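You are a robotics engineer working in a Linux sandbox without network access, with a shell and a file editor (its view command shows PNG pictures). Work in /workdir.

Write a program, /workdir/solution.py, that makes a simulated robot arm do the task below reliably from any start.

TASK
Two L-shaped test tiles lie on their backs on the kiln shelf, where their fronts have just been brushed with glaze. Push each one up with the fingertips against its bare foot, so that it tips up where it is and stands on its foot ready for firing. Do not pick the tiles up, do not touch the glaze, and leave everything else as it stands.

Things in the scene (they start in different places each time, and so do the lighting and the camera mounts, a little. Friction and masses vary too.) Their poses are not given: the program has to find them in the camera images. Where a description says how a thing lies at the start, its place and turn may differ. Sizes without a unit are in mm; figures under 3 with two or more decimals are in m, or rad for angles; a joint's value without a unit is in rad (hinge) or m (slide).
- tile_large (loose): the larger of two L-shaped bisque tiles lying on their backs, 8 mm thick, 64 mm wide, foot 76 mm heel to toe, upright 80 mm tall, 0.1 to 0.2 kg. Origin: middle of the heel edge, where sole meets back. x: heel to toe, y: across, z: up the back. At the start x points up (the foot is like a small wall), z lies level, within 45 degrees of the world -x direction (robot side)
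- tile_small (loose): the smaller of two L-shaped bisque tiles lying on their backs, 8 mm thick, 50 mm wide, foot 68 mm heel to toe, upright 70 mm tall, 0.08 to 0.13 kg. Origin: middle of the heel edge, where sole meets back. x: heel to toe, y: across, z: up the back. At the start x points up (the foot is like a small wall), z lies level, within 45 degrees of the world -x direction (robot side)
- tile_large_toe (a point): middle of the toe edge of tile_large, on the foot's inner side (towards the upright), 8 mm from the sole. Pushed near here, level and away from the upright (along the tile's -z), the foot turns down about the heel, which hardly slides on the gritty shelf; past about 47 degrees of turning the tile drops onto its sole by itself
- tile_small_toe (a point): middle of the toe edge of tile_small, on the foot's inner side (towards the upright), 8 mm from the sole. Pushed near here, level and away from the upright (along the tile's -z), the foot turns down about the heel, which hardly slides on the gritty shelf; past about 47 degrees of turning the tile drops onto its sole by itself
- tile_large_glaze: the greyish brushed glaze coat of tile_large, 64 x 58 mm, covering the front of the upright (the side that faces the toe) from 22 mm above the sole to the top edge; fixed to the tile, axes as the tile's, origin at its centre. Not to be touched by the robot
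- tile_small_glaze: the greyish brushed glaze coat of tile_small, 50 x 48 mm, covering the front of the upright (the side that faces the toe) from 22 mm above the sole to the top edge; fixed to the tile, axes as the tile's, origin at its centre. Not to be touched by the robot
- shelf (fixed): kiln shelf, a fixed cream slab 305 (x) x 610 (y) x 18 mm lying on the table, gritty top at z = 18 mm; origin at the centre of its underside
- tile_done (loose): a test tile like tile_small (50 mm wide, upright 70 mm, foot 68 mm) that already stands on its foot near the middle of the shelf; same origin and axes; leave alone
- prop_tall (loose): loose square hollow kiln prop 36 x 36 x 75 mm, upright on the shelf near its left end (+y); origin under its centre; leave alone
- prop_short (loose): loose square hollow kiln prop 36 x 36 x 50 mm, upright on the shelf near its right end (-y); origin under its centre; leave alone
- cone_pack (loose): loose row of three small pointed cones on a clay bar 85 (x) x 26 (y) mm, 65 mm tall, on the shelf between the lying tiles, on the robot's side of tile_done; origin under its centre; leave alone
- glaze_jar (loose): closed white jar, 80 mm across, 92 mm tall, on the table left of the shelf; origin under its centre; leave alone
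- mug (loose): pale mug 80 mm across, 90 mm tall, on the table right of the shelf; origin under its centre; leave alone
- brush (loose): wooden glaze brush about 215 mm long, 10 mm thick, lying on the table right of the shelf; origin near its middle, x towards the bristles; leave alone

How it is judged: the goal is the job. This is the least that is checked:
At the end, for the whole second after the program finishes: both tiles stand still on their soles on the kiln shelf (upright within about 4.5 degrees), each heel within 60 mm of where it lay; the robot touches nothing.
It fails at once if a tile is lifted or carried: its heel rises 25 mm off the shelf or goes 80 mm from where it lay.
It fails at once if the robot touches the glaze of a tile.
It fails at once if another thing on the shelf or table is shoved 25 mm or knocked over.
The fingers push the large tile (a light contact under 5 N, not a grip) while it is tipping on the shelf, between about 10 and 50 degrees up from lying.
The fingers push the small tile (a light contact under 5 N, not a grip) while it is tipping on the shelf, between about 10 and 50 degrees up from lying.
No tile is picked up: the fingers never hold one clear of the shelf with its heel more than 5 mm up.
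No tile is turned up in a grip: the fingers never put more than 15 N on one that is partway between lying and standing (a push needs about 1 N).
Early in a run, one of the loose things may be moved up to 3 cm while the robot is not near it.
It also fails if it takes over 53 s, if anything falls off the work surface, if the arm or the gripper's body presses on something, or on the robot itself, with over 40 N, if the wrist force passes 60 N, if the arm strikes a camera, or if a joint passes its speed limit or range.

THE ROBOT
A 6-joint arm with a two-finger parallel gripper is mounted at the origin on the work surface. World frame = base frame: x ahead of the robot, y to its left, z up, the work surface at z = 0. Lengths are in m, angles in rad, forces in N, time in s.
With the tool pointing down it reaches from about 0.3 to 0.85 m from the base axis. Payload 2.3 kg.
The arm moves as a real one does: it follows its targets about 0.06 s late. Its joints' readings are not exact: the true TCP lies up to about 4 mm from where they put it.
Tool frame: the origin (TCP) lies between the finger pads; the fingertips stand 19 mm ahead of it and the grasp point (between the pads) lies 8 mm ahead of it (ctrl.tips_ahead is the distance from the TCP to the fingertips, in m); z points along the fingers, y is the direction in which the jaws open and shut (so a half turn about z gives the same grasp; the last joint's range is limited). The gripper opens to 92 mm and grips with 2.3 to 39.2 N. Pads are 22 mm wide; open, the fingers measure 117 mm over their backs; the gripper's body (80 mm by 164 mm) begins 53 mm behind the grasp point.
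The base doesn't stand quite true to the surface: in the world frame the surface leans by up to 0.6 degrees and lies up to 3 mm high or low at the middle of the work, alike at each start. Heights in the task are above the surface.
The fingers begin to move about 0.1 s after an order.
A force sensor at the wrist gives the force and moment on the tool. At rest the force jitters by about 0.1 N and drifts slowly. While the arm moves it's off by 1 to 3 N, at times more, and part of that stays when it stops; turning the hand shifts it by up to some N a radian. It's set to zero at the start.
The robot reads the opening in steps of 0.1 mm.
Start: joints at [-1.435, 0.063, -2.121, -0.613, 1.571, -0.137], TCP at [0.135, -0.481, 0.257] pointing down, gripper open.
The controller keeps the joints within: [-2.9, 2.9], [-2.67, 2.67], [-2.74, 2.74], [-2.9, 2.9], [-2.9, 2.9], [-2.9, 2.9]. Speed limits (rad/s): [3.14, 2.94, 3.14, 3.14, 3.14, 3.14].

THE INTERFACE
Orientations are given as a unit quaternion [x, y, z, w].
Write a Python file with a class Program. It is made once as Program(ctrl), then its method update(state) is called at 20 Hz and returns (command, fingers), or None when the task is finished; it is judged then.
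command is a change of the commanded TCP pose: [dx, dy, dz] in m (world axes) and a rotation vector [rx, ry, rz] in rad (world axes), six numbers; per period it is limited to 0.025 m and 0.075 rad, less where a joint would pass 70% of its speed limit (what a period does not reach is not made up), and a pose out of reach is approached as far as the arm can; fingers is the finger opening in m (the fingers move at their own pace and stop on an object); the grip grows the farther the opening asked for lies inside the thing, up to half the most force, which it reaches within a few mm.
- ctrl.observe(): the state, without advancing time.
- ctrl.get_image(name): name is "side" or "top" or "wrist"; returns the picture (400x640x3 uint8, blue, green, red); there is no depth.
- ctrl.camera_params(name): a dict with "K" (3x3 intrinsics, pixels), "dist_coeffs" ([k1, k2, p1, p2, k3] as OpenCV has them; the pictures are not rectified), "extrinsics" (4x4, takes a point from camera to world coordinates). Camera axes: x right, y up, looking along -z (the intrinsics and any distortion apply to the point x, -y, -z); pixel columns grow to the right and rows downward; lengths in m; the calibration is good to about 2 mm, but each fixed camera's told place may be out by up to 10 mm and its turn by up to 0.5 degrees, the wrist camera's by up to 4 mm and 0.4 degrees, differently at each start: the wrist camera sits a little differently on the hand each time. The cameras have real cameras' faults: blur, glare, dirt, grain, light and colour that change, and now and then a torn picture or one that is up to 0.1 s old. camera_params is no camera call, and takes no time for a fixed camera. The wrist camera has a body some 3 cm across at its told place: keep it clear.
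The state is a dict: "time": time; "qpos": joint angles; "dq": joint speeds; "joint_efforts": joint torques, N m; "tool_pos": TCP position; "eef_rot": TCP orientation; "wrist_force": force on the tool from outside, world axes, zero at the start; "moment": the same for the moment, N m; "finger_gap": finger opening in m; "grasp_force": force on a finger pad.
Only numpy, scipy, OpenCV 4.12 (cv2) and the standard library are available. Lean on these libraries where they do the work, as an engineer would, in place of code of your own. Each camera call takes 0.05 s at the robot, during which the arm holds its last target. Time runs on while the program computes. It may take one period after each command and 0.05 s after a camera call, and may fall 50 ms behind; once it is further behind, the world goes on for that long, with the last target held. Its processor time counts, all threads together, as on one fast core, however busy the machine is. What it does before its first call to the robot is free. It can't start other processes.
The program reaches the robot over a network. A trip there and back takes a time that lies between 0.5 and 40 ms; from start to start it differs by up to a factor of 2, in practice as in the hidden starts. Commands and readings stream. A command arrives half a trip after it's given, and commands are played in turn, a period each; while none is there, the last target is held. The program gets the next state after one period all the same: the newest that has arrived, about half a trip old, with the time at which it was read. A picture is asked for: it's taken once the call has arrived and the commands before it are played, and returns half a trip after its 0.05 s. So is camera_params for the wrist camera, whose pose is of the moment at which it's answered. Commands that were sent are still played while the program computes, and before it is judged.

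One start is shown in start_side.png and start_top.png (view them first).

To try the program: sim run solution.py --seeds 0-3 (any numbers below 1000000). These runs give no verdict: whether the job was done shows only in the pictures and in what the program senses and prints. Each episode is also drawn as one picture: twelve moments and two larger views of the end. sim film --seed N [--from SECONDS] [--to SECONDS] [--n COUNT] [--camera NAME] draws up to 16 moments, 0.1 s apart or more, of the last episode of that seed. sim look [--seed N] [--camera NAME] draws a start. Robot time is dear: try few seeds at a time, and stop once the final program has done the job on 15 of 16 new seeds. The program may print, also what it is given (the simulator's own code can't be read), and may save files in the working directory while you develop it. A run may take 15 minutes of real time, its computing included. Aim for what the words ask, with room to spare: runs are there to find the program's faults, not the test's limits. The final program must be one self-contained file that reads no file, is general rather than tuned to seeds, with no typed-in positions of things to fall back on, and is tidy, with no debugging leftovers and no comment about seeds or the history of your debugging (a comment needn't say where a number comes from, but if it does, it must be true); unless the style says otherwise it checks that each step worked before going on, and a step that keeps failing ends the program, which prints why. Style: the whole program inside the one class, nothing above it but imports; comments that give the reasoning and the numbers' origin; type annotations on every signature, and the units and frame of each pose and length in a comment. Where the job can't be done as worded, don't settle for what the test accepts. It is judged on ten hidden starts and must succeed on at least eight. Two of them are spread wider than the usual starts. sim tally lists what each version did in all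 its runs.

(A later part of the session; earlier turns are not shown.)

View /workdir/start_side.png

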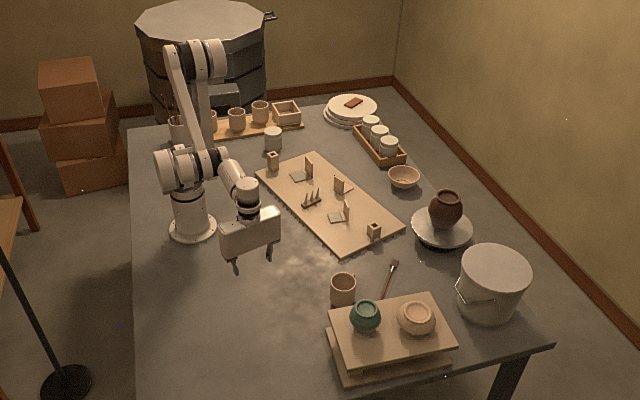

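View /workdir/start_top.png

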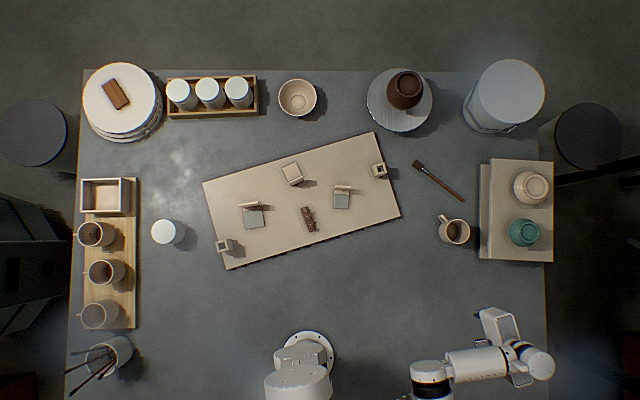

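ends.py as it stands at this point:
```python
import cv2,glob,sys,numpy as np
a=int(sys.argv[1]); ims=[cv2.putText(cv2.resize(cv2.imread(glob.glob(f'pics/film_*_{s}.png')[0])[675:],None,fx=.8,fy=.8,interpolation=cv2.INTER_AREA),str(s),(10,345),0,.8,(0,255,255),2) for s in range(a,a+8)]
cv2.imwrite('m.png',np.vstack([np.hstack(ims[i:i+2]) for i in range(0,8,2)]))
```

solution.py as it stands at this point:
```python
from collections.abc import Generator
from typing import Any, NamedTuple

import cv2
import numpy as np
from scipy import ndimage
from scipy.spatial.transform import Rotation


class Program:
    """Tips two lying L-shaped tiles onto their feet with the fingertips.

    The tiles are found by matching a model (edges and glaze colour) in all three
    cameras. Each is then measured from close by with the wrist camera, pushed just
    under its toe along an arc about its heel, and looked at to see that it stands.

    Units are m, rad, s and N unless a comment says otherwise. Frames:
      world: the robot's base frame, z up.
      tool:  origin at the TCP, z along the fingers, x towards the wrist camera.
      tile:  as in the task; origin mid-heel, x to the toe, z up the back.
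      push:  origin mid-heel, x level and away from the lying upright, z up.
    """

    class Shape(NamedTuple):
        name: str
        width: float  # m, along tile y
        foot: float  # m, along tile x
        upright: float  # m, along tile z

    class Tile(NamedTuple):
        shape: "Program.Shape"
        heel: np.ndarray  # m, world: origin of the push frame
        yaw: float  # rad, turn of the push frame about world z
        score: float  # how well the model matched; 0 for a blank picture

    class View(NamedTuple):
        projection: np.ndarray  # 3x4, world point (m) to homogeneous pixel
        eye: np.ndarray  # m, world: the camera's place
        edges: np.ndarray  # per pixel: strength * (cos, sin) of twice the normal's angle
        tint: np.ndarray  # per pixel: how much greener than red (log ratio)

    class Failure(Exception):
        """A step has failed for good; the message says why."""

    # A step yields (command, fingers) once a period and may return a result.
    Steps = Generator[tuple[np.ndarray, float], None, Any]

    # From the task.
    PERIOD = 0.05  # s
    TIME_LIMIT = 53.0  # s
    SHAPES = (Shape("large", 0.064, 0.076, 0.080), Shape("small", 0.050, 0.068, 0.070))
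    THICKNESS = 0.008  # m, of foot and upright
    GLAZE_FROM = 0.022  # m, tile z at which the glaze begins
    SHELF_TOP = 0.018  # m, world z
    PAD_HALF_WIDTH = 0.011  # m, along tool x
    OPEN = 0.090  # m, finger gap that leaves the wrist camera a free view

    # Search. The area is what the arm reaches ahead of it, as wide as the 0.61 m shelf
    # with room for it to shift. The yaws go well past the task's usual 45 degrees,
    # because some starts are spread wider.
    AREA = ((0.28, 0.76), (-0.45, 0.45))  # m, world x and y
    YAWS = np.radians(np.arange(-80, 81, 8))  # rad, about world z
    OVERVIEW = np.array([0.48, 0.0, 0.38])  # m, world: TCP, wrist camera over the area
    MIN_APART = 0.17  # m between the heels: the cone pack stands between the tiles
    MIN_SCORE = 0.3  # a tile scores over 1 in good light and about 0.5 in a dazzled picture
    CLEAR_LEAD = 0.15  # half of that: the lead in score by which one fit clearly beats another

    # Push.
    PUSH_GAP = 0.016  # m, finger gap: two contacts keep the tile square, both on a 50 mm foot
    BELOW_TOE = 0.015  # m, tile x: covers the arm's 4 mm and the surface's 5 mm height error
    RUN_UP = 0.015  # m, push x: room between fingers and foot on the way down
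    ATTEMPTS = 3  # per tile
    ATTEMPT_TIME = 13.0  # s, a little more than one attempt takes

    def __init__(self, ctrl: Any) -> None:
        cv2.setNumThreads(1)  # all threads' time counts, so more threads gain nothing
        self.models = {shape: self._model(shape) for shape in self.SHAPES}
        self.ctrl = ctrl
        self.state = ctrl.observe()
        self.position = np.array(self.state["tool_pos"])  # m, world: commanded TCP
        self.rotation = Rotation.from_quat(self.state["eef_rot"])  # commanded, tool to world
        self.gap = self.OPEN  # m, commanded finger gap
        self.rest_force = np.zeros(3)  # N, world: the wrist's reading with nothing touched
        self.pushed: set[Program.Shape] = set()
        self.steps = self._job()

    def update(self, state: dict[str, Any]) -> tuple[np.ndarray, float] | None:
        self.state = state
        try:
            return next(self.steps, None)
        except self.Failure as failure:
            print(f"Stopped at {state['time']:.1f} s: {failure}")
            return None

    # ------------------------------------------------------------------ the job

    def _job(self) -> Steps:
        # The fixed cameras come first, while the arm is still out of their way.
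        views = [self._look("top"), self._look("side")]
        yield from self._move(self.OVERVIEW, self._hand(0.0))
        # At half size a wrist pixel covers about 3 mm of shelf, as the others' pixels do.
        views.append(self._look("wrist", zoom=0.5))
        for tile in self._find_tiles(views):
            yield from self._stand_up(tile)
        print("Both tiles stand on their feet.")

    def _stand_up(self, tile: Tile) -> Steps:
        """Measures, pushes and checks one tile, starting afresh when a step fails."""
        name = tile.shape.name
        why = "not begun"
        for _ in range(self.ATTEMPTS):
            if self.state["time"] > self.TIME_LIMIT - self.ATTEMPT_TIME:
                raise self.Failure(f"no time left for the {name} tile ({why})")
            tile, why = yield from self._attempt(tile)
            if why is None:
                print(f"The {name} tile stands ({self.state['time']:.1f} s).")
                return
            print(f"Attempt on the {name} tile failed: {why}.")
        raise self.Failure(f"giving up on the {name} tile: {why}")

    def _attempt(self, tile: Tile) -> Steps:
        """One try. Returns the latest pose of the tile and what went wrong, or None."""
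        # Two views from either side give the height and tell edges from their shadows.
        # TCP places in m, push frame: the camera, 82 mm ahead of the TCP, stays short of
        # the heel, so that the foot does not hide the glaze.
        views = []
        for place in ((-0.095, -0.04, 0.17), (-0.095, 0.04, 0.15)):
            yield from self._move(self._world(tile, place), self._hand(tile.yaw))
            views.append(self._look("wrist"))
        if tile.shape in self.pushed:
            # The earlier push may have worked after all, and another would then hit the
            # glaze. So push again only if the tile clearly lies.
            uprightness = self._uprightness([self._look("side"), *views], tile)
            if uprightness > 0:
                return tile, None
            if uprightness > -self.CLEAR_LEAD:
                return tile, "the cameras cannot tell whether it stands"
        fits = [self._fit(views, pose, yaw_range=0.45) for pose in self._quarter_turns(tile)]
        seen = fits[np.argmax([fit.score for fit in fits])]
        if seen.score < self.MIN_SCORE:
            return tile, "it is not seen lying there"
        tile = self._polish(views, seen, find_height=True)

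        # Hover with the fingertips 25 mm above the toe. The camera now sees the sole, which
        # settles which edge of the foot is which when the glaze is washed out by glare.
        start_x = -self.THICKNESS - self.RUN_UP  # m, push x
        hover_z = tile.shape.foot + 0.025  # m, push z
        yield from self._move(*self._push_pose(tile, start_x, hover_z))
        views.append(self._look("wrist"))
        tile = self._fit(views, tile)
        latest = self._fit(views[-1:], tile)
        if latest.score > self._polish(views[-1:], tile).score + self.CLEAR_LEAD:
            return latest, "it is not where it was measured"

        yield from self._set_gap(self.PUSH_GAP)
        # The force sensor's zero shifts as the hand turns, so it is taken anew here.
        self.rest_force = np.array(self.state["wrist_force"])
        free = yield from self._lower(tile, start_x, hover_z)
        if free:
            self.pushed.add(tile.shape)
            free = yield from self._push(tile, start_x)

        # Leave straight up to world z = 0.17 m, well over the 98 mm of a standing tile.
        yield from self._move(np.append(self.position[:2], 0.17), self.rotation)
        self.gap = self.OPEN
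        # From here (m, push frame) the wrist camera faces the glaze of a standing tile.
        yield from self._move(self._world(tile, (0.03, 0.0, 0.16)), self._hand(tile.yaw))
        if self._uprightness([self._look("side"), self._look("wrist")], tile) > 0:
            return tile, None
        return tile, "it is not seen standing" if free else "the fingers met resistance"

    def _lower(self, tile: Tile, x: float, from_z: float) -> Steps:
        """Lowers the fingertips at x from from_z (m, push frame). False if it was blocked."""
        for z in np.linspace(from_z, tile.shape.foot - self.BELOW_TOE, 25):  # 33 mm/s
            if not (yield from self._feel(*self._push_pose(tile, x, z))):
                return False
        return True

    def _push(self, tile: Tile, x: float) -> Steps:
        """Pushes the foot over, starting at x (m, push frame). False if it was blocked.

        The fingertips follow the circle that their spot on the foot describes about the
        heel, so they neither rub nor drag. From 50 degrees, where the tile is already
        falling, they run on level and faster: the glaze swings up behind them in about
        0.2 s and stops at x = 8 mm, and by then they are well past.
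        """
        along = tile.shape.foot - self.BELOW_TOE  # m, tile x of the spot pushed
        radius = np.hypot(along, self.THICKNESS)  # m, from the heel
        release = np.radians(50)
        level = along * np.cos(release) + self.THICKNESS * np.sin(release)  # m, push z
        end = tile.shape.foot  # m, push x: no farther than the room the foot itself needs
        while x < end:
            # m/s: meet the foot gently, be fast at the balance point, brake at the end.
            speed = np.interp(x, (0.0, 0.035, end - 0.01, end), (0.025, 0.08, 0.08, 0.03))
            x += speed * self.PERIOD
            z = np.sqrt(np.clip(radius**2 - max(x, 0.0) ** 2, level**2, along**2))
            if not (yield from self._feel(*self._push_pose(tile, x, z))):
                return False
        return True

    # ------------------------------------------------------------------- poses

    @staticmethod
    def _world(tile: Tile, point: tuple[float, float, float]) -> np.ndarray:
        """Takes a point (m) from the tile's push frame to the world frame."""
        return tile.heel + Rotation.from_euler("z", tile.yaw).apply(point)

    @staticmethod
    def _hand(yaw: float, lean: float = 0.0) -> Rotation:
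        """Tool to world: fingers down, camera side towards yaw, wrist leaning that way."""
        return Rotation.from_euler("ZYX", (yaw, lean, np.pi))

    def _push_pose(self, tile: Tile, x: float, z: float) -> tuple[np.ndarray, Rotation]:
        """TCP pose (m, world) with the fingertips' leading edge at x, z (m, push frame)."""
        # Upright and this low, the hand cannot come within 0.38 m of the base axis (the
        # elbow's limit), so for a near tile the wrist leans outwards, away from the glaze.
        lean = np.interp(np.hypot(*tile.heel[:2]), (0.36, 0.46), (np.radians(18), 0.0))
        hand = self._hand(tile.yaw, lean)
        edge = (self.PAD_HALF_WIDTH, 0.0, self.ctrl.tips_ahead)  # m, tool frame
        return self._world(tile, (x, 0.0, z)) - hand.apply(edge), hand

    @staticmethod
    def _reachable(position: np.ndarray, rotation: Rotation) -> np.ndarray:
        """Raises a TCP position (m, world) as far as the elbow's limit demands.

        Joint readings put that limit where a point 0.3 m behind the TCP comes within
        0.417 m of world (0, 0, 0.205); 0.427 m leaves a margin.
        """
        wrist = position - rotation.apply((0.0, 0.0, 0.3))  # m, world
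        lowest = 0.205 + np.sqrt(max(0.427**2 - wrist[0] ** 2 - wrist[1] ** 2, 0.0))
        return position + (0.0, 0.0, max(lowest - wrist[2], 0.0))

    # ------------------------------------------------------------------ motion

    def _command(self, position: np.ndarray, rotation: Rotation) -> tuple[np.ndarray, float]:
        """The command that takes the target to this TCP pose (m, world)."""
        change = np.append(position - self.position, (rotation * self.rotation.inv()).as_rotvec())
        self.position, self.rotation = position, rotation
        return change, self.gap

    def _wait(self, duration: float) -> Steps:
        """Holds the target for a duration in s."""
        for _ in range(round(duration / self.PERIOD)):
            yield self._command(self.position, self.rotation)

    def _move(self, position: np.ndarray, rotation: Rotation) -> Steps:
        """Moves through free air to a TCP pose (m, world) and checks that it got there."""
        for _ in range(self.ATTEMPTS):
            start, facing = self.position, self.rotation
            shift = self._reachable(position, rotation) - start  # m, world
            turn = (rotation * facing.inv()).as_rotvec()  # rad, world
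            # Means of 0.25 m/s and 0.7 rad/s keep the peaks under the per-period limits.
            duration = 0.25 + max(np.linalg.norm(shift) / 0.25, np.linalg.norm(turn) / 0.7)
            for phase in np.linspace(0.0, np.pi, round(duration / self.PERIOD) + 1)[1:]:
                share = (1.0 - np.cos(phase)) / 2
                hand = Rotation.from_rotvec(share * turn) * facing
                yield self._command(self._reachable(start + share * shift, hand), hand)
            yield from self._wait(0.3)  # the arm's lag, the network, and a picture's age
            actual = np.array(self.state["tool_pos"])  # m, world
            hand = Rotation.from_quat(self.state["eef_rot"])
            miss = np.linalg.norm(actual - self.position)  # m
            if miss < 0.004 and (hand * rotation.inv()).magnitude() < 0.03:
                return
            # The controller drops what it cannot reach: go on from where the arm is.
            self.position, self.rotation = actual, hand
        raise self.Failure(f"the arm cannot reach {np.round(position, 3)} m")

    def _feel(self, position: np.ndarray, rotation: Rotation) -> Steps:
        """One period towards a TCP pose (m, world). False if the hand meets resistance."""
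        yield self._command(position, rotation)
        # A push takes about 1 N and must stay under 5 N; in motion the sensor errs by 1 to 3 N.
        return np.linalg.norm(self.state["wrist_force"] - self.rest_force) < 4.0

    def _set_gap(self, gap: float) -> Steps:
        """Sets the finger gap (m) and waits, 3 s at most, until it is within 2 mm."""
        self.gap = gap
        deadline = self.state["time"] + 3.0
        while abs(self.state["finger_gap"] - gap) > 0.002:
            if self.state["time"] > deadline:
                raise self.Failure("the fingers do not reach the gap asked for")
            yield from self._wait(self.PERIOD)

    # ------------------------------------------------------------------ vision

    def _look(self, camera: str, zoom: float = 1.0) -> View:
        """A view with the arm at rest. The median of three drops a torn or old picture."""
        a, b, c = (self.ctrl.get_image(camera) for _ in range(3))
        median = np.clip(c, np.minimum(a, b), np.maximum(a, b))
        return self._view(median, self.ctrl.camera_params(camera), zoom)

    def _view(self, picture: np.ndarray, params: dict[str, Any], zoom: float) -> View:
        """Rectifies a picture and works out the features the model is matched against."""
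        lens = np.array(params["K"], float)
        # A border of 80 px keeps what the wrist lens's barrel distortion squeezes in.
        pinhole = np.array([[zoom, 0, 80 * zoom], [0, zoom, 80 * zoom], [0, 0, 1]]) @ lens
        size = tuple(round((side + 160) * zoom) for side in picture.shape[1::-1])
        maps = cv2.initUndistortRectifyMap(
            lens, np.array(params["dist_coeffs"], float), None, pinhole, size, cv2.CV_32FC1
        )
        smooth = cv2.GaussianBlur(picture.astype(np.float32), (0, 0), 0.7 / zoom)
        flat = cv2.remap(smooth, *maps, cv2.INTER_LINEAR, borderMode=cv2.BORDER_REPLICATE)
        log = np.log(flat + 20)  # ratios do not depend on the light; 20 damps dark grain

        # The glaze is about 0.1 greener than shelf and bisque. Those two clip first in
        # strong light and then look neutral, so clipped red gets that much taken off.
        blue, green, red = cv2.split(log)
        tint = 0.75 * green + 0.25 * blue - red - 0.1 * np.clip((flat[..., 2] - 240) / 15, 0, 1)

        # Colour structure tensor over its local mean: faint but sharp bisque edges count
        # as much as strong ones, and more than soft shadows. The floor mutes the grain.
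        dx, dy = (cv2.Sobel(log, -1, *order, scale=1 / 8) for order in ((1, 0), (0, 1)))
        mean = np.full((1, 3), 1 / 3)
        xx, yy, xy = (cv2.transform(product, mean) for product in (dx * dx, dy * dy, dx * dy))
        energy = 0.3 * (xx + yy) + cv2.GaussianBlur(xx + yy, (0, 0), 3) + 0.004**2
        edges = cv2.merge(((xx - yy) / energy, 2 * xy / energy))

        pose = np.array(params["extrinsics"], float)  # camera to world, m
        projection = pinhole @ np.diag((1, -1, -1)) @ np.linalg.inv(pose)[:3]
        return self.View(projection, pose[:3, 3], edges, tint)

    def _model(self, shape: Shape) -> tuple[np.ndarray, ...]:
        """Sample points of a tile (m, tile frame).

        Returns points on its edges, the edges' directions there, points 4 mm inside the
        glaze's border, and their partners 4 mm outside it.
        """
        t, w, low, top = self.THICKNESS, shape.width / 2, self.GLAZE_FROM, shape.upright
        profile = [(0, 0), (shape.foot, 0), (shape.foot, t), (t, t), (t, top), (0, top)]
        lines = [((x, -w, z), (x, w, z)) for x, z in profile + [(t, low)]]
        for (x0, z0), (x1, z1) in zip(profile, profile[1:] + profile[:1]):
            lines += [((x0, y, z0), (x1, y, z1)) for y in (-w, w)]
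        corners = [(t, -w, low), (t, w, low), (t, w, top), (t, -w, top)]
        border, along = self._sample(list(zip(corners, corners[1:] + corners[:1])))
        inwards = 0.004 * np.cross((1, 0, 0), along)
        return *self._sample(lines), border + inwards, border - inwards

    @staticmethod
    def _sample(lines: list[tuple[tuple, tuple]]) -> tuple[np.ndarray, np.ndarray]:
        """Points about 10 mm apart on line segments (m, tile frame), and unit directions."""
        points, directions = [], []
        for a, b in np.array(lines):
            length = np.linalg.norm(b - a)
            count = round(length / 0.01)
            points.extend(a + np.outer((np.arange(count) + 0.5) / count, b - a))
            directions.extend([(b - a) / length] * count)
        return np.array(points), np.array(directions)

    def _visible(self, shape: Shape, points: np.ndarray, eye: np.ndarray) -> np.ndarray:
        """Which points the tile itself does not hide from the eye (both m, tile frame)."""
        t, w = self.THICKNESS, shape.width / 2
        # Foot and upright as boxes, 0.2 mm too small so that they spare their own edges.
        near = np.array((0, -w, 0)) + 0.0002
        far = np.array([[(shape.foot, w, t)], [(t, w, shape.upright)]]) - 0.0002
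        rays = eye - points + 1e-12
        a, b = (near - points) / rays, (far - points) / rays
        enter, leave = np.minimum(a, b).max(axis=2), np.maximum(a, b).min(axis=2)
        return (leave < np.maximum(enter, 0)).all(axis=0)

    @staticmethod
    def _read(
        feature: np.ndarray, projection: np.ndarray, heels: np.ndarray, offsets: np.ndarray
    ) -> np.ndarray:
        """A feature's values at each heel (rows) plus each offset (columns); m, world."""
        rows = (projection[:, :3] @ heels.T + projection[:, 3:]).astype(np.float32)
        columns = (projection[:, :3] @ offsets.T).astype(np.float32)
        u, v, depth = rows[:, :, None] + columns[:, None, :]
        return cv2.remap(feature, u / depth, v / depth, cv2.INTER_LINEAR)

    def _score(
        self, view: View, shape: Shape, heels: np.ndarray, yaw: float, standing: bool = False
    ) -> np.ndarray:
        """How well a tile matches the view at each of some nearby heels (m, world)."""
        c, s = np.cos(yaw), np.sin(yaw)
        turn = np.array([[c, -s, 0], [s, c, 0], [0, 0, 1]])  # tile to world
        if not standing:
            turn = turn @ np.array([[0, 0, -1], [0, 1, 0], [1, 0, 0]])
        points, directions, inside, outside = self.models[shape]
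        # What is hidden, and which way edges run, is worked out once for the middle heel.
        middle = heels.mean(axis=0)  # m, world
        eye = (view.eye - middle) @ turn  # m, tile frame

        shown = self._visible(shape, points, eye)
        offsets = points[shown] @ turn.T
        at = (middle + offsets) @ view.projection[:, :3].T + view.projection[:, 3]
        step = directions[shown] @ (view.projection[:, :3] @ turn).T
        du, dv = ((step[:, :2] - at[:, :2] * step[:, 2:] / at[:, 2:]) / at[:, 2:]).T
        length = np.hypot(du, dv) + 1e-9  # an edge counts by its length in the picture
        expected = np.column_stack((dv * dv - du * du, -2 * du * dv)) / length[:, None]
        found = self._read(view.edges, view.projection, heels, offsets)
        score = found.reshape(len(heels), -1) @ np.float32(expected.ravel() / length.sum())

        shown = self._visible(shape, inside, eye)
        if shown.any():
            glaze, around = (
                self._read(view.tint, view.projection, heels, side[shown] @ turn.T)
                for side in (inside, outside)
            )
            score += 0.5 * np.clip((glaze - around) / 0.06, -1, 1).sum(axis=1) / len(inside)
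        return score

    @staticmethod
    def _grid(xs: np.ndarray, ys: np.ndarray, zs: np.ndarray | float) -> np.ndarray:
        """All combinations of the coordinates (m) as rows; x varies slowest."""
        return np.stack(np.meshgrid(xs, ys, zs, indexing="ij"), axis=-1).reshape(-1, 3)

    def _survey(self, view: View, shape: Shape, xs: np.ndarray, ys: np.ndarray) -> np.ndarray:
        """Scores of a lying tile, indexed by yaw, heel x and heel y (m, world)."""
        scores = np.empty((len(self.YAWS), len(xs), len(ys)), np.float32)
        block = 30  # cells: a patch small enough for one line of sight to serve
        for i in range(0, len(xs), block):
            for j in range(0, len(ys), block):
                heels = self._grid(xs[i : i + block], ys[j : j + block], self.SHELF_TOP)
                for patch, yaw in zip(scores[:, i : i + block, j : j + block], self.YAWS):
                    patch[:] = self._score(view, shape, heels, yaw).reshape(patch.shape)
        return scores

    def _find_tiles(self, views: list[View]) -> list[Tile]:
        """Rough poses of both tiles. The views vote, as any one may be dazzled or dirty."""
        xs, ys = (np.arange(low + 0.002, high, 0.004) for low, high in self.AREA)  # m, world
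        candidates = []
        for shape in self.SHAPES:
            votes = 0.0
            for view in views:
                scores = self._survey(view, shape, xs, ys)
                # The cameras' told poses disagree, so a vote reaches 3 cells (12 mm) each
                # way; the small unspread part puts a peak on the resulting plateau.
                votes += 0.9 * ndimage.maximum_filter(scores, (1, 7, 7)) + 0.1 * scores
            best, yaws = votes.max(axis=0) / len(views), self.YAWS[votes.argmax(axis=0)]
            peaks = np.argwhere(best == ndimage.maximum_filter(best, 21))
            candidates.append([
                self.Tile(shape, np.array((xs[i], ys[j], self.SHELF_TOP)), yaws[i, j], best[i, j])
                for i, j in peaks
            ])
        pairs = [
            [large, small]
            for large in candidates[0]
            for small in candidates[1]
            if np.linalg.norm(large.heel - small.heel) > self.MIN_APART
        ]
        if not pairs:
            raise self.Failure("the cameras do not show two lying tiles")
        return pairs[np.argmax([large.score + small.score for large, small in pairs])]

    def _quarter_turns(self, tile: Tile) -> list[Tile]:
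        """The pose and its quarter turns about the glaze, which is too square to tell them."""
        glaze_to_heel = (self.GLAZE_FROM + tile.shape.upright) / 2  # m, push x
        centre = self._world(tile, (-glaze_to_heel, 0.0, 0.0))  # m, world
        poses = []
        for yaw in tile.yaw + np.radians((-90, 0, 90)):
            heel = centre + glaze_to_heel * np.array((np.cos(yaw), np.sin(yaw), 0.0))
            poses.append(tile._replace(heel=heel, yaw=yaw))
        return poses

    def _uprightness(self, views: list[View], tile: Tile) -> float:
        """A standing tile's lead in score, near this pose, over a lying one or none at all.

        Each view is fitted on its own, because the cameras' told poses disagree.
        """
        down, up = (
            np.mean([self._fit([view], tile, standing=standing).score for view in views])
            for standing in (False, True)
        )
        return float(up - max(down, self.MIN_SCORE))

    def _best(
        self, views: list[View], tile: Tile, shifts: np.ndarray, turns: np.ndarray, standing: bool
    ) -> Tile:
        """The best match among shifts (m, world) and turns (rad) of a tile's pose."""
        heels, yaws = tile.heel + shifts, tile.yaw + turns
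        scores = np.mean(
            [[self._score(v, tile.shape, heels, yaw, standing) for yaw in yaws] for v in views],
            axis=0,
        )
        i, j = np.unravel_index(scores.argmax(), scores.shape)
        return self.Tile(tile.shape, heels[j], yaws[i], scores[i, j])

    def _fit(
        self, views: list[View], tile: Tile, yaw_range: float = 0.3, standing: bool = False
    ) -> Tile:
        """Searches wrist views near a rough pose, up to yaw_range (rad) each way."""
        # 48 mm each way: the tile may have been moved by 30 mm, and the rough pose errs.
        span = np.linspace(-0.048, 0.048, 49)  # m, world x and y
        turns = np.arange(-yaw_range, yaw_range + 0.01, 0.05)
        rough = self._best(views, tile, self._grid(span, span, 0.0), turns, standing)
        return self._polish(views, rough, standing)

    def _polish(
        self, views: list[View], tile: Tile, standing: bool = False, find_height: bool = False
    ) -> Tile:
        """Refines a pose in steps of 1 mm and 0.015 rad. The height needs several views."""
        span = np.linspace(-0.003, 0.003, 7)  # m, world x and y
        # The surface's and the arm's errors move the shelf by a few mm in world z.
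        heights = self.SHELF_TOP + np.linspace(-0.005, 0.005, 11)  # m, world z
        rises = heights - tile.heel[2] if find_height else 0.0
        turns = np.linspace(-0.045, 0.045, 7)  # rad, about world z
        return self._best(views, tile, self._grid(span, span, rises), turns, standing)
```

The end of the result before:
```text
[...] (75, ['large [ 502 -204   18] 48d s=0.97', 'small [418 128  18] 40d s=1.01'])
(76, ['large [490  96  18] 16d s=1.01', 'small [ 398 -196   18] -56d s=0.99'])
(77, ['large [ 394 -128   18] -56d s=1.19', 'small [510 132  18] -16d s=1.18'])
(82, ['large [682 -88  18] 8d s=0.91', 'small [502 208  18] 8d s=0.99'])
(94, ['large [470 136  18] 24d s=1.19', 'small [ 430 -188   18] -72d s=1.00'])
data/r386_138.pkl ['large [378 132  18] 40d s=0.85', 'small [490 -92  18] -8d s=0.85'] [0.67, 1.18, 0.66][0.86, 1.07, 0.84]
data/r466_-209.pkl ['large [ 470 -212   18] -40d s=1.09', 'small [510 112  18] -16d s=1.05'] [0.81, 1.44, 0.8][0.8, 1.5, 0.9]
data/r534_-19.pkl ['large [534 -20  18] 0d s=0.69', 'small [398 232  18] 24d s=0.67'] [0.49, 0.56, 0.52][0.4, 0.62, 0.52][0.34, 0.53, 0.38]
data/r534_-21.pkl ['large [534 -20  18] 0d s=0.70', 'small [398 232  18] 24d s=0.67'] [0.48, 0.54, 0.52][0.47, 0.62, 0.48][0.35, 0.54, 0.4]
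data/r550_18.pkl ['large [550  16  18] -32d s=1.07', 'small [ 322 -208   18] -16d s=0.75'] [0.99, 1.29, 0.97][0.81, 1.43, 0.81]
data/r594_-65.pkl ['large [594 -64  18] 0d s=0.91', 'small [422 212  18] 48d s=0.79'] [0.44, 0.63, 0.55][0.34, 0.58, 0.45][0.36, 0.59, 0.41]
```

```bash
cd /workdir; python3 - <<'E'
s=open('solution.py').read()
def rep(a,b):
    global s
    assert s.count(a)==1,a
    s=s.replace(a,b)
rep("np.arange(-80, 81, 8)","np.arange(-88, 89, 8)")
rep("""        seen = fits[np.argmax([fit.score for fit in fits])]
""","""        # Dazzled pictures score all three alike, so a quarter turn has to lead by 0.1.
        seen = fits[np.argmax(np.array([fit.score for fit in fits]) - (0.1, 0.0, 0.1))]
""")
rep("The pose and its quarter turns about the glaze, which is too square to tell them.","The pose turned by -90, 0 and 90 degrees about its nearly square glaze.")
rep("""        Joint readings put that limit where a point 0.3 m behind the TCP comes within
        0.417 m of world (0, 0, 0.205); 0.427 m leaves a margin.""","""        Joint readings with the hand upright put that limit where a point 0.3 m behind
        the TCP comes within 0.417 m of world (0, 0, 0.205); 0.427 m leaves a margin.""")
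rep("so they neither rub nor drag","so they hardly rub or drag")
open('solution.py','w').write(s)
E
cat solution.py wrap.txt > dbg.py; for k in 1004 94 75; do sim run dbg.py --seeds $k; done
```

```text
seed 1004: ran (31.88 s, 4.47 s of it while the program computed)
  peaks (forces smoothed over 0.04 s; joint_speed as a share of its limit): {'wrist_N': 1.1, 'joint_speed': 0.43}
  printed:
    tag 346_264 ['large [346 264  18] 24d s=0.81', 'small [514   8  18] 64d s=0.86']
     10.3 n=2 large [338 216  18] -67d s=0.51
     10.3 n=2 large [346 267  18] 22d s=0.62
     10.3 n=2 large [299 310  18] 112d s=0.39
     10.3 n=2 large [346 267  19] 22d s=0.62
     11.8 n=3 large [346 267  19] 22d s=0.62
     11.8 n=1 large [346 268  19] 23d s=0.65
     11.8 n=1 large [346 268  19] 23d s=0.65
     push 14.3-16.5 ok=True maxF=1.19 q3min=-2.54
     up 0.33 [[0.27, 0.57], [0.55, 0.96]] heel shift mm 3
    The large tile stands (18.1 s).
     22.2 n=2 small [542 -32  18] -22d s=0.49
     22.2 n=2 small [512  16  18] 68d s=0.80
     22.2 n=2 small [461  15  18] 158d s=0.49
     22.2 n=2 small [512  16  20] 67d s=0.82
     23.7 n=3 small [512  15  20] 67d s=0.87
     23.7 n=1 small [512  15  20] 67d s=1.02
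     23.7 n=1 small [512  15  20] 67d s=1.02
     push 26.2-28.3 ok=True maxF=0.87 q3min=-2.30
     up 0.3 [[0.59, 0.64], [0.96, 0.86]] heel shift mm 1
    The small tile stands (29.9 s).
    Both tiles stand on their feet.
seed 1004 drawn, picture: /workdir/pics/film_21_1004.png
1 run
seed 94: ran (31.02 s, 4.22 s of it while the program computed)
  peaks (forces smoothed over 0.04 s; joint_speed as a share of its limit): {'wrist_N': 1.12, 'joint_speed': 0.33}
  printed:
    tag 466_108 ['large [466 108  18] 24d s=0.85', 'small [ 462 -156   18] 24d s=0.96']
     9.6 n=2 large [458  47  18] -62d s=0.61
     9.6 n=2 large [460 108  18] 28d s=1.04
     9.6 n=2 large [414 134  18] 116d s=0.65
     9.6 n=2 large [461 107  13] 26d s=1.22
     11.0 n=3 large [461 107  13] 26d s=1.22
     11.0 n=1 large [460 108  13] 28d s=1.29
     11.0 n=1 large [460 108  13] 28d s=1.29
     push 13.6-15.8 ok=True maxF=1.00 q3min=-2.49
     up 0.24 [[0.42, 0.68], [0.75, 0.83]] heel shift mm 3
    The large tile stands (17.4 s).
     21.3 n=2 small [ 439 -218   18] -66d s=0.84
     21.3 n=2 small [ 463 -157   18] 22d s=1.26
     21.3 n=2 small [ 403 -132   18] 110d s=0.92
     21.3 n=2 small [ 463 -157   15] 22d s=1.32
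     22.8 n=3 small [ 463 -157   15] 22d s=1.26
     22.8 n=1 small [ 463 -157   15] 21d s=1.12
     22.8 n=1 small [ 463 -157   15] 21d s=1.12
     push 25.3-27.4 ok=True maxF=1.05 q3min=-2.42
     up 0.36 [[0.36, 0.68], [0.75, 1.02]] heel shift mm 2
    The small tile stands (29.0 s).
    Both tiles stand on their feet.
seed 94 drawn, picture: /workdir/pics/film_22_94.png
1 run
seed 75: ran (30.95 s, 4.62 s of it while the program computed)
  peaks (forces smoothed over 0.04 s; joint_speed as a share of its limit): {'wrist_N': 1.1, 'joint_speed': 0.41}
  printed:
    tag 506_-207 ['large [ 506 -208   18] 48d s=0.89', 'small [430 120  18] 32d s=0.92']
     10.5 n=2 large [ 506 -277   18] -46d s=0.72
     10.5 n=2 large [ 506 -209   18] 44d s=1.23
     10.5 n=2 large [ 435 -205   18] 135d s=0.72
     10.5 n=2 large [ 506 -209   14] 44d s=1.33
     11.9 n=3 large [ 506 -210   14] 43d s=1.13
     11.9 n=1 large [ 504 -210   14] 45d s=1.41
     11.9 n=1 large [ 504 -210   14] 45d s=1.40
     push 14.3-16.5 ok=True maxF=1.28 q3min=-2.18
     up 0.5 [[0.64, 0.69], [0.87, 1.47]] heel shift mm 2
    The large tile stands (18.1 s).
     21.5 n=2 small [416  64  18] -55d s=0.85
     21.5 n=2 small [426 127  18] 36d s=1.33
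     21.5 n=2 small [364 139  18] 125d s=0.79
     21.5 n=2 small [426 127  15] 36d s=1.42
     22.9 n=3 small [426 126  15] 35d s=1.36
     22.9 n=1 small [425 126  15] 36d s=1.31
     22.9 n=1 small [425 126  15] 36d s=1.31
     push 25.3-27.4 ok=True maxF=1.04 q3min=-2.54
     up 0.5 [[0.49, 0.68], [0.68, 1.5]] heel shift mm 1
    The small tile stands (29.0 s).
    Both tiles stand on their feet.
seed 75 drawn, picture: /workdir/pics/film_23_75.png
1 run
```

```bash
cd /workdir; sim run solution.py --seeds 2000-2003 | grep -v drawn | tee o.txt; grep -q -e failed -e Stopped o.txt || { sim run solution.py --seeds 2004-2007 | grep -v drawn; python3 ends.py 2000; }
```

View /workdir/m.png

```text
seed 2000: ran (30.92 s, 4.13 s of it while the program computed)
  peaks (forces smoothed over 0.04 s; joint_speed as a share of its limit): {'wrist_N': 1.11, 'joint_speed': 0.29}
  printed:
    The large tile stands (17.4 s).
    The small tile stands (28.9 s).
    Both tiles stand on their feet.
seed 2001: ran (31.66 s, 4.55 s of it while the program computed)
  peaks (forces smoothed over 0.04 s; joint_speed as a share of its limit): {'wrist_N': 1.04, 'joint_speed': 0.35}
  printed:
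    The large tile stands (18.4 s).
    The small tile stands (29.7 s).
    Both tiles stand on their feet.
seed 2002: ran (31.37 s, 4.44 s of it while the program computed)
  peaks (forces smoothed over 0.04 s; joint_speed as a share of its limit): {'wrist_N': 1.08, 'joint_speed': 0.29}
  printed:
    The large tile stands (18.0 s).
    The small tile stands (29.4 s).
    Both tiles stand on their feet.
seed 2003: ran (30.82 s, 4.02 s of it while the program computed)
  peaks (forces smoothed over 0.04 s; joint_speed as a share of its limit): {'wrist_N': 1.13, 'joint_speed': 0.29}
  printed:
    The large tile stands (17.4 s).
    The small tile stands (28.8 s).
    Both tiles stand on their feet.
4 run
seed 2004: ran (30.73 s, 4.62 s of it while the program computed)
  peaks (forces smoothed over 0.04 s; joint_speed as a share of its limit): {'wrist_N': 1.1, 'joint_speed': 0.32}
  printed:
    The large tile stands (18.0 s).
    The small tile stands (28.8 s).
    Both tiles stand on their feet.
seed 2005: ran (30.93 s, 4.42 s of it while the program computed)
  peaks (forces smoothed over 0.04 s; joint_speed as a share of its limit): {'wrist_N': 1.1, 'joint_speed': 0.33}
  printed:
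    The large tile stands (17.6 s).
    The small tile stands (29.0 s).
    Both tiles stand on their feet.
seed 2006: ran (30.3 s, 4.35 s of it while the program computed)
  peaks (forces smoothed over 0.04 s; joint_speed as a share of its limit): {'wrist_N': 1.14, 'joint_speed': 0.3}
  printed:
    The large tile stands (17.3 s).
    The small tile stands (28.3 s).
    Both tiles stand on their feet.
seed 2007: ran (31.26 s, 4.72 s of it while the program computed)
  peaks (forces smoothed over 0.04 s; joint_speed as a share of its limit): {'wrist_N': 1.1, 'joint_speed': 0.38}
  printed:
    The large tile stands (18.1 s).
    The small tile stands (29.3 s).
    Both tiles stand on their feet.
4 run
```

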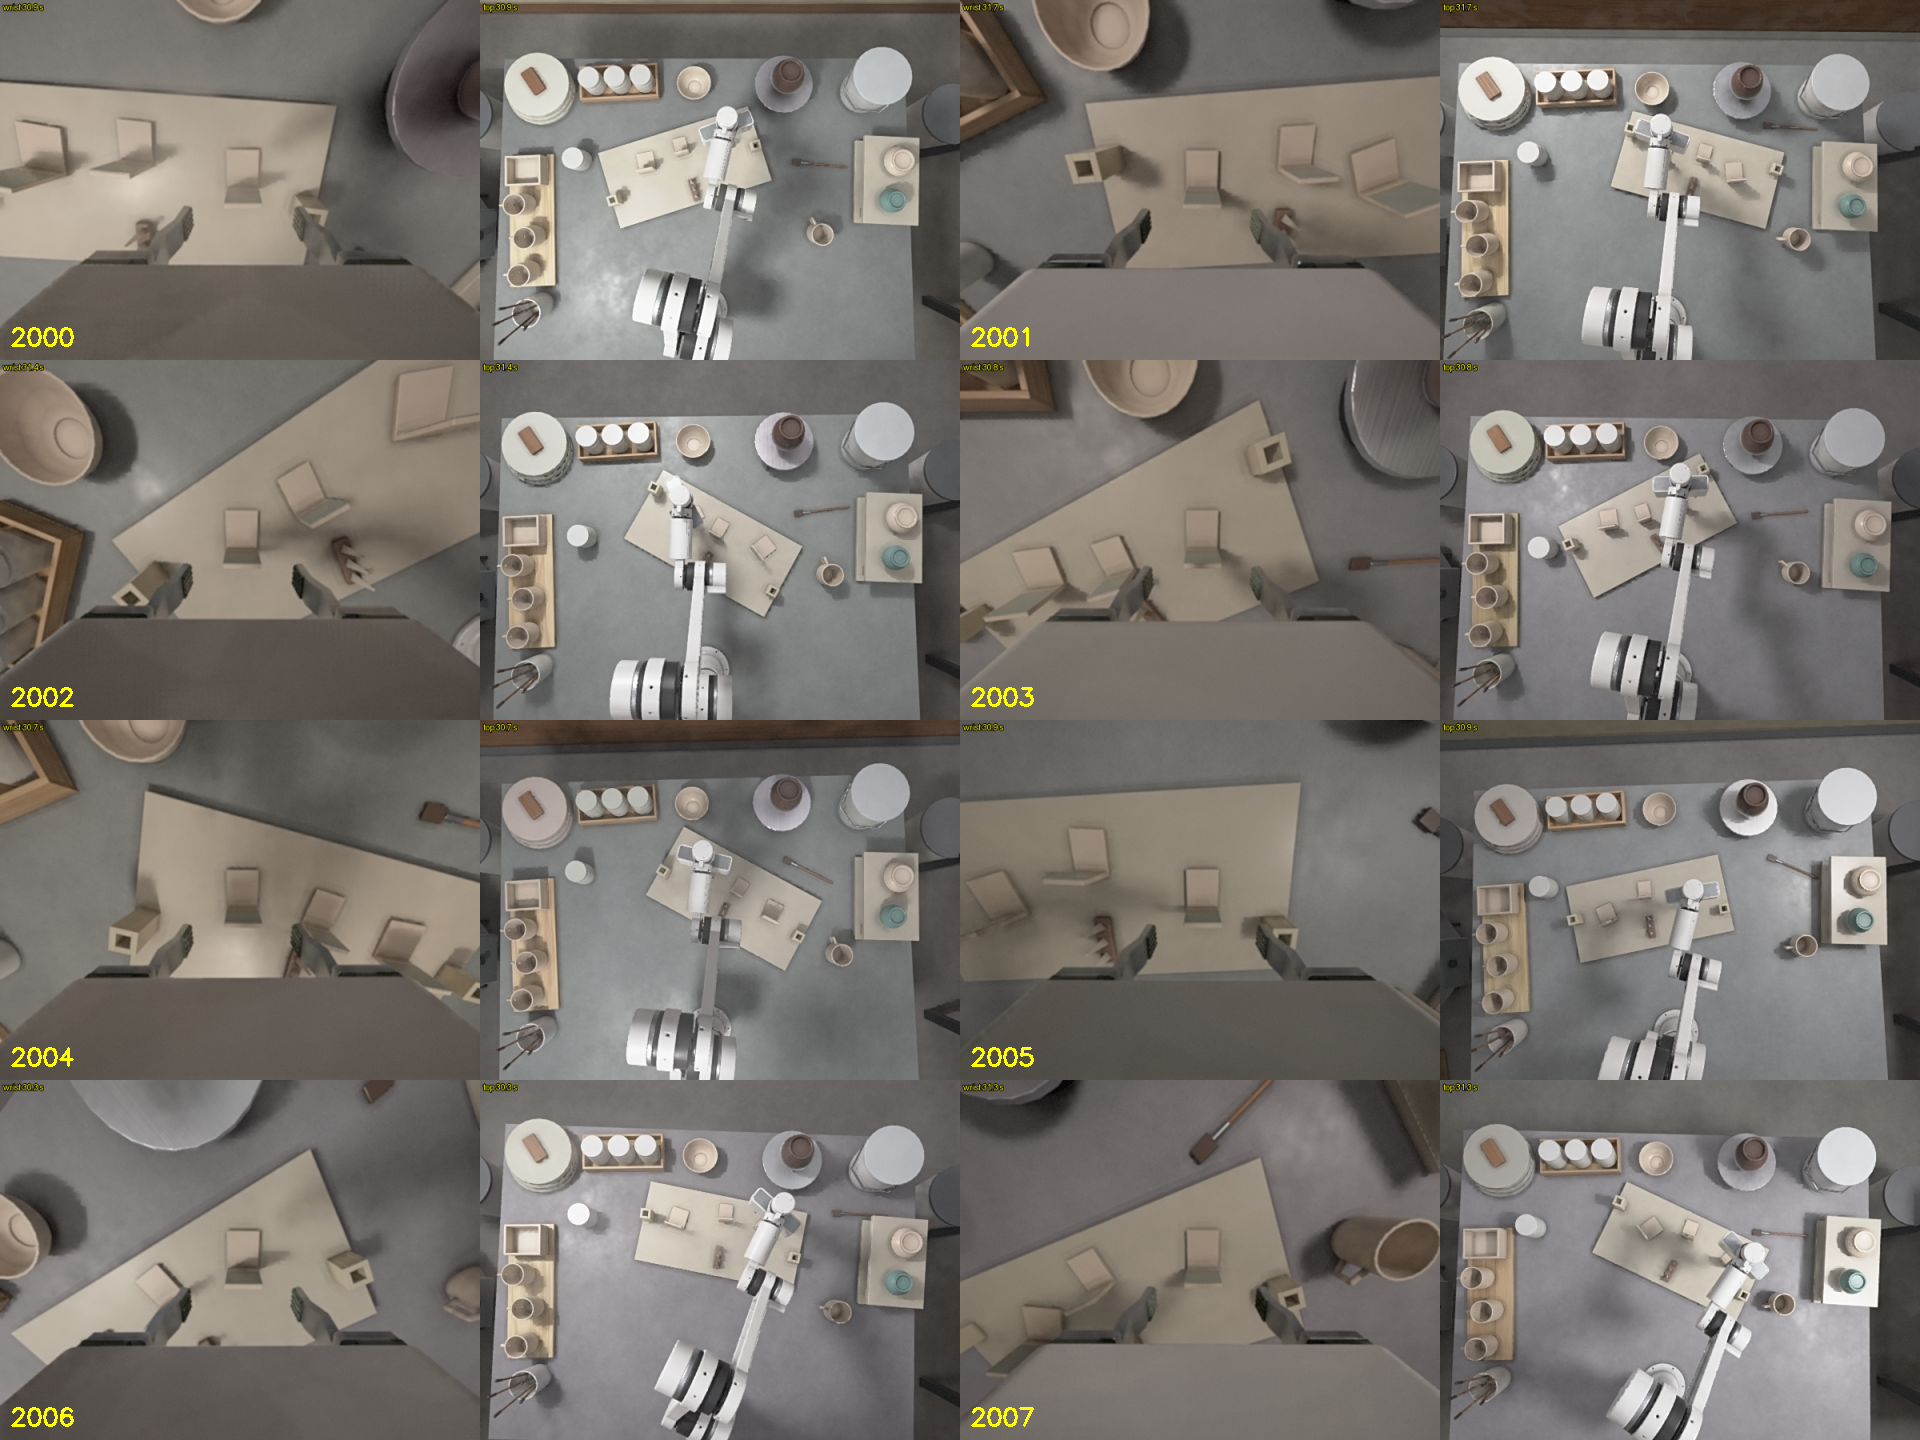

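```bash
cd /workdir; sim run solution.py --seeds 2008-2011 | grep -v drawn | tee o.txt; grep -q -e Stopped o.txt || { sim run solution.py --seeds 2012-2015 | grep -v drawn; python3 ends.py 2008; }; sim tally
```

View /workdir/m.png

```text
seed 2008: ran (31.76 s, 4.55 s of it while the program computed)
  peaks (forces smoothed over 0.04 s; joint_speed as a share of its limit): {'wrist_N': 1.08, 'joint_speed': 0.48}
  printed:
    The large tile stands (18.1 s).
    The small tile stands (29.7 s).
    Both tiles stand on their feet.
seed 2009: ran (31.69 s, 4.43 s of it while the program computed)
  peaks (forces smoothed over 0.04 s; joint_speed as a share of its limit): {'wrist_N': 1.13, 'joint_speed': 0.29}
  printed:
    The large tile stands (18.1 s).
    The small tile stands (29.7 s).
    Both tiles stand on their feet.
seed 2010: ran (31.49 s, 4.43 s of it while the program computed)
  peaks (forces smoothed over 0.04 s; joint_speed as a share of its limit): {'wrist_N': 1.12, 'joint_speed': 0.29}
  printed:
    The large tile stands (17.8 s).
    The small tile stands (29.5 s).
    Both tiles stand on their feet.
seed 2011: ran (31.4 s, 4.44 s of it while the program computed)
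  peaks (forces smoothed over 0.04 s; joint_speed as a share of its limit): {'wrist_N': 1.12, 'joint_speed': 0.32}
  printed:
    The large tile stands (17.7 s).
    The small tile stands (29.4 s).
    Both tiles stand on their feet.
4 run
seed 2012: ran (31.71 s, 4.55 s of it while the program computed)
  peaks (forces smoothed over 0.04 s; joint_speed as a share of its limit): {'wrist_N': 1.12, 'joint_speed': 0.31}
  printed:
    The large tile stands (18.4 s).
    The small tile stands (29.7 s).
    Both tiles stand on their feet.
seed 2013: ran (31.36 s, 4.43 s of it while the program computed)
  peaks (forces smoothed over 0.04 s; joint_speed as a share of its limit): {'wrist_N': 1.1, 'joint_speed': 0.38}
  printed:
    The large tile stands (18.1 s).
    The small tile stands (29.4 s).
    Both tiles stand on their feet.
seed 2014: ran (31.5 s, 4.29 s of it while the program computed)
  peaks (forces smoothed over 0.04 s; joint_speed as a share of its limit): {'wrist_N': 1.05, 'joint_speed': 0.29}
  printed:
    The large tile stands (17.8 s).
    The small tile stands (29.5 s).
    Both tiles stand on their feet.
seed 2015: ran (30.52 s, 4.38 s of it while the program computed)
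  peaks (forces smoothed over 0.04 s; joint_speed as a share of its limit): {'wrist_N': 1.09, 'joint_speed': 0.35}
  printed:
    The large tile stands (17.2 s).
    The small tile stands (28.6 s).
    Both tiles stand on their feet.
4 run
version 1, probe.py: 1 runs, on seeds 1; peak wrist force 0 N, highest fall 0 mm
version 2, probe23.py: 1 runs, on seeds 23; peak wrist force 1 N, highest fall 0 mm
version 3, probe37.py: 1 runs, on seeds 37; peak wrist force 1 N, highest fall 0 mm
version 4, probe24.py: 1 runs, on seeds 24; peak wrist force 1 N, highest fall 0 mm
version 5, probe47.py: 1 runs, on seeds 47; peak wrist force 1 N, highest fall 0 mm
version 6, probe18.py: 1 runs, on seeds 18; peak wrist force 1 N, highest fall 0 mm
version 7, dbg.py: 1 runs, on seeds 18; peak wrist force 1 N, highest fall 0 mm
version 8, dbg.py: 4 runs, on seeds 3,24,35,37; peak wrist force 1 N, highest fall 0 mm
version 9, fault.py: 1 runs, on seeds 24; peak wrist force 1 N, highest fall 0 mm
version 10, solution.py: 8 runs, on seeds 1000-1007; peak wrist force 2 N, highest fall 0 mm
version 11, dbg.py: 3 runs, on seeds 75,94,1004; peak wrist force 1 N, highest fall 0 mm
version 12, solution.py as it stands: 16 runs, on seeds 2000-2015; peak wrist force 1 N, highest fall 0 mm
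```

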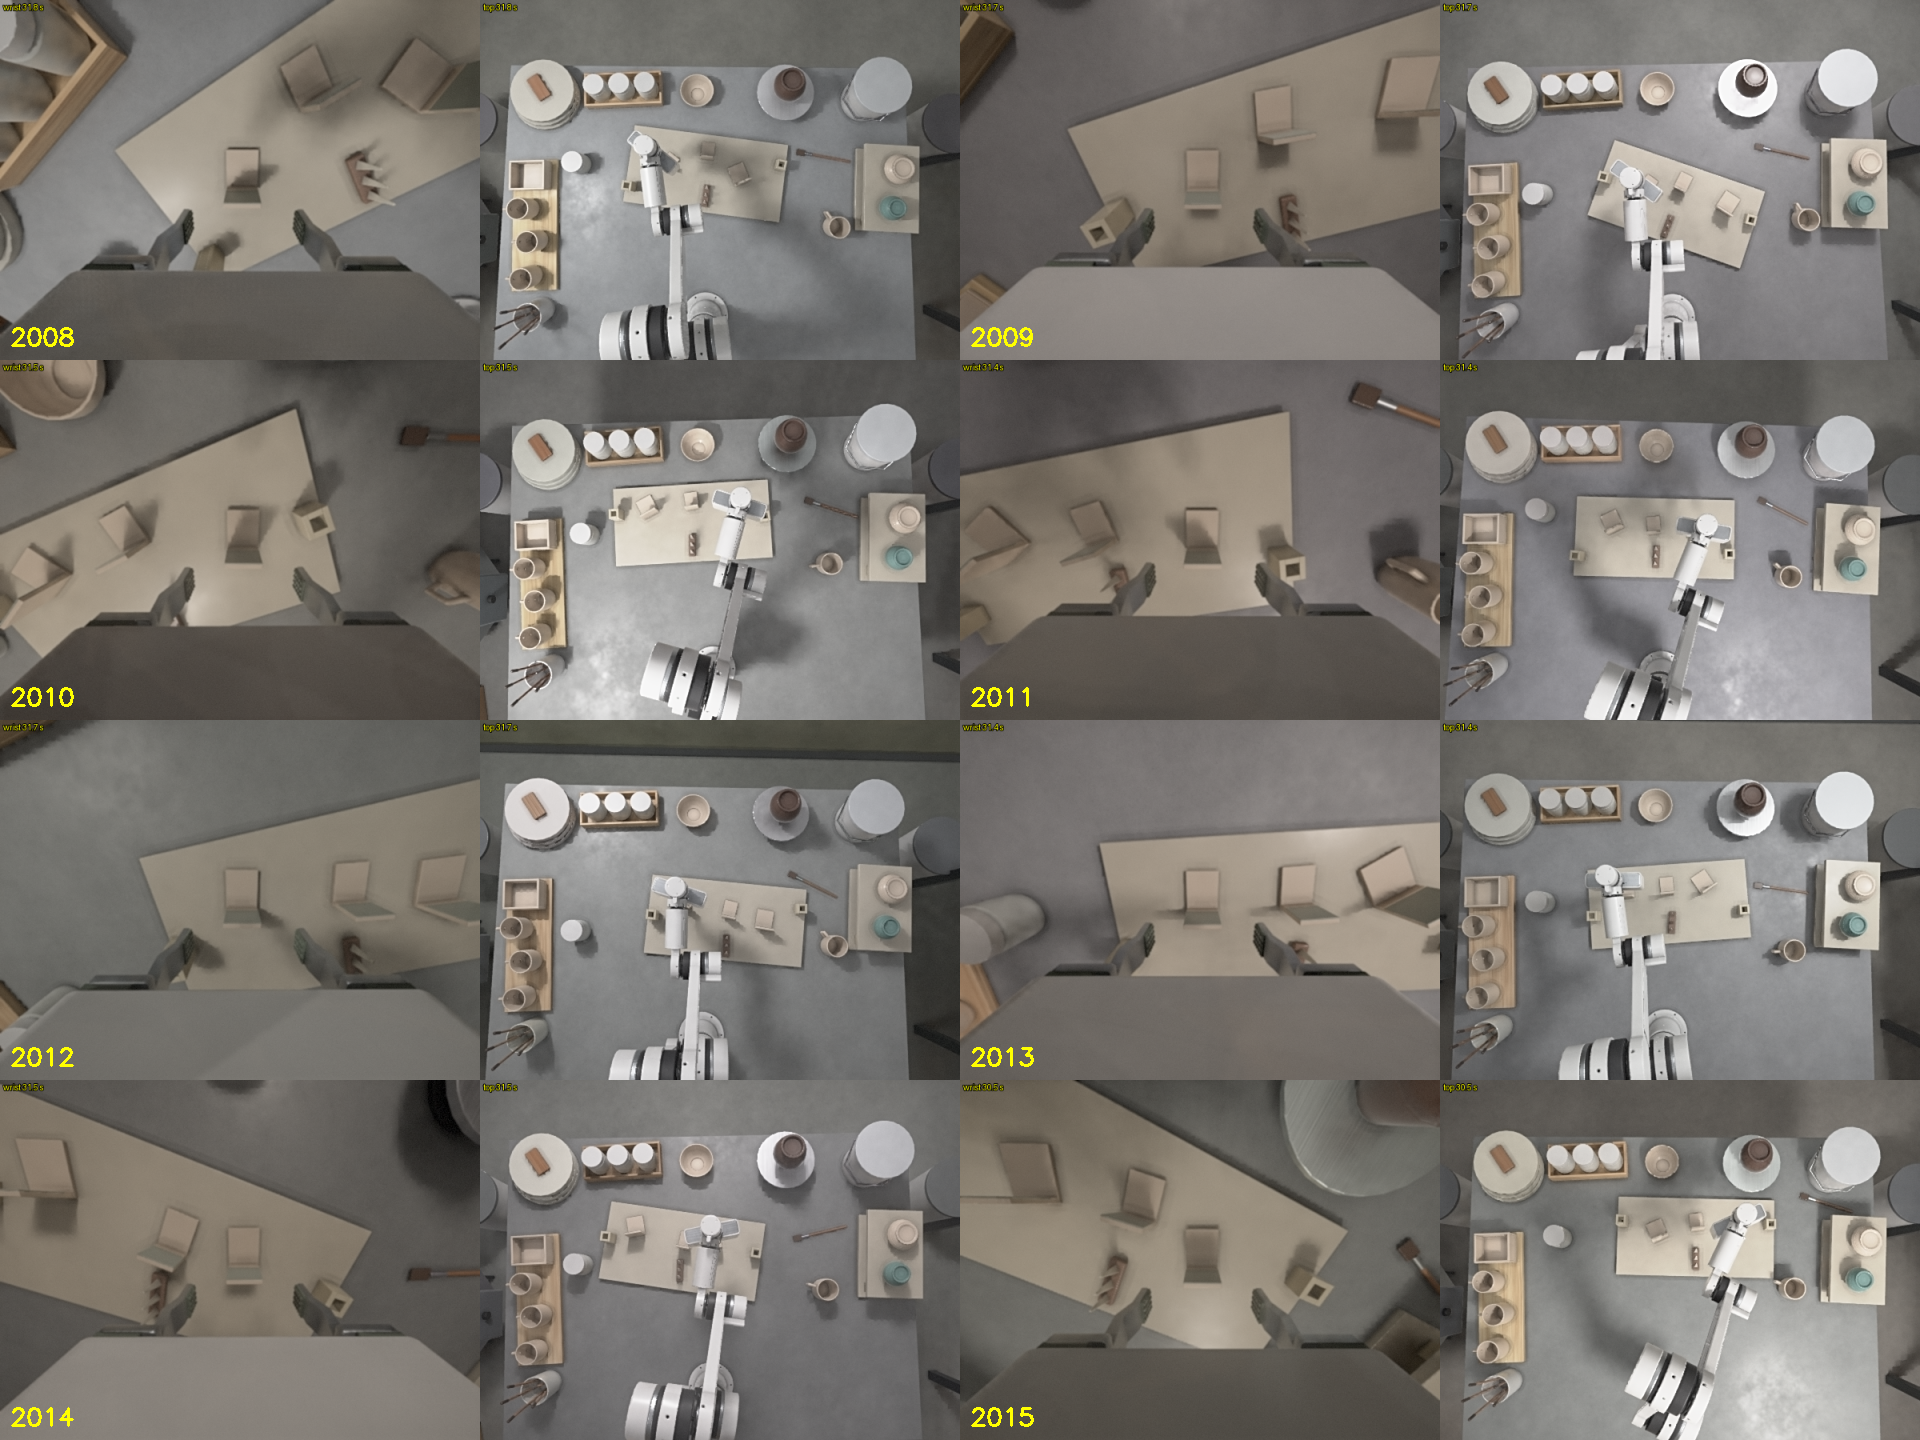

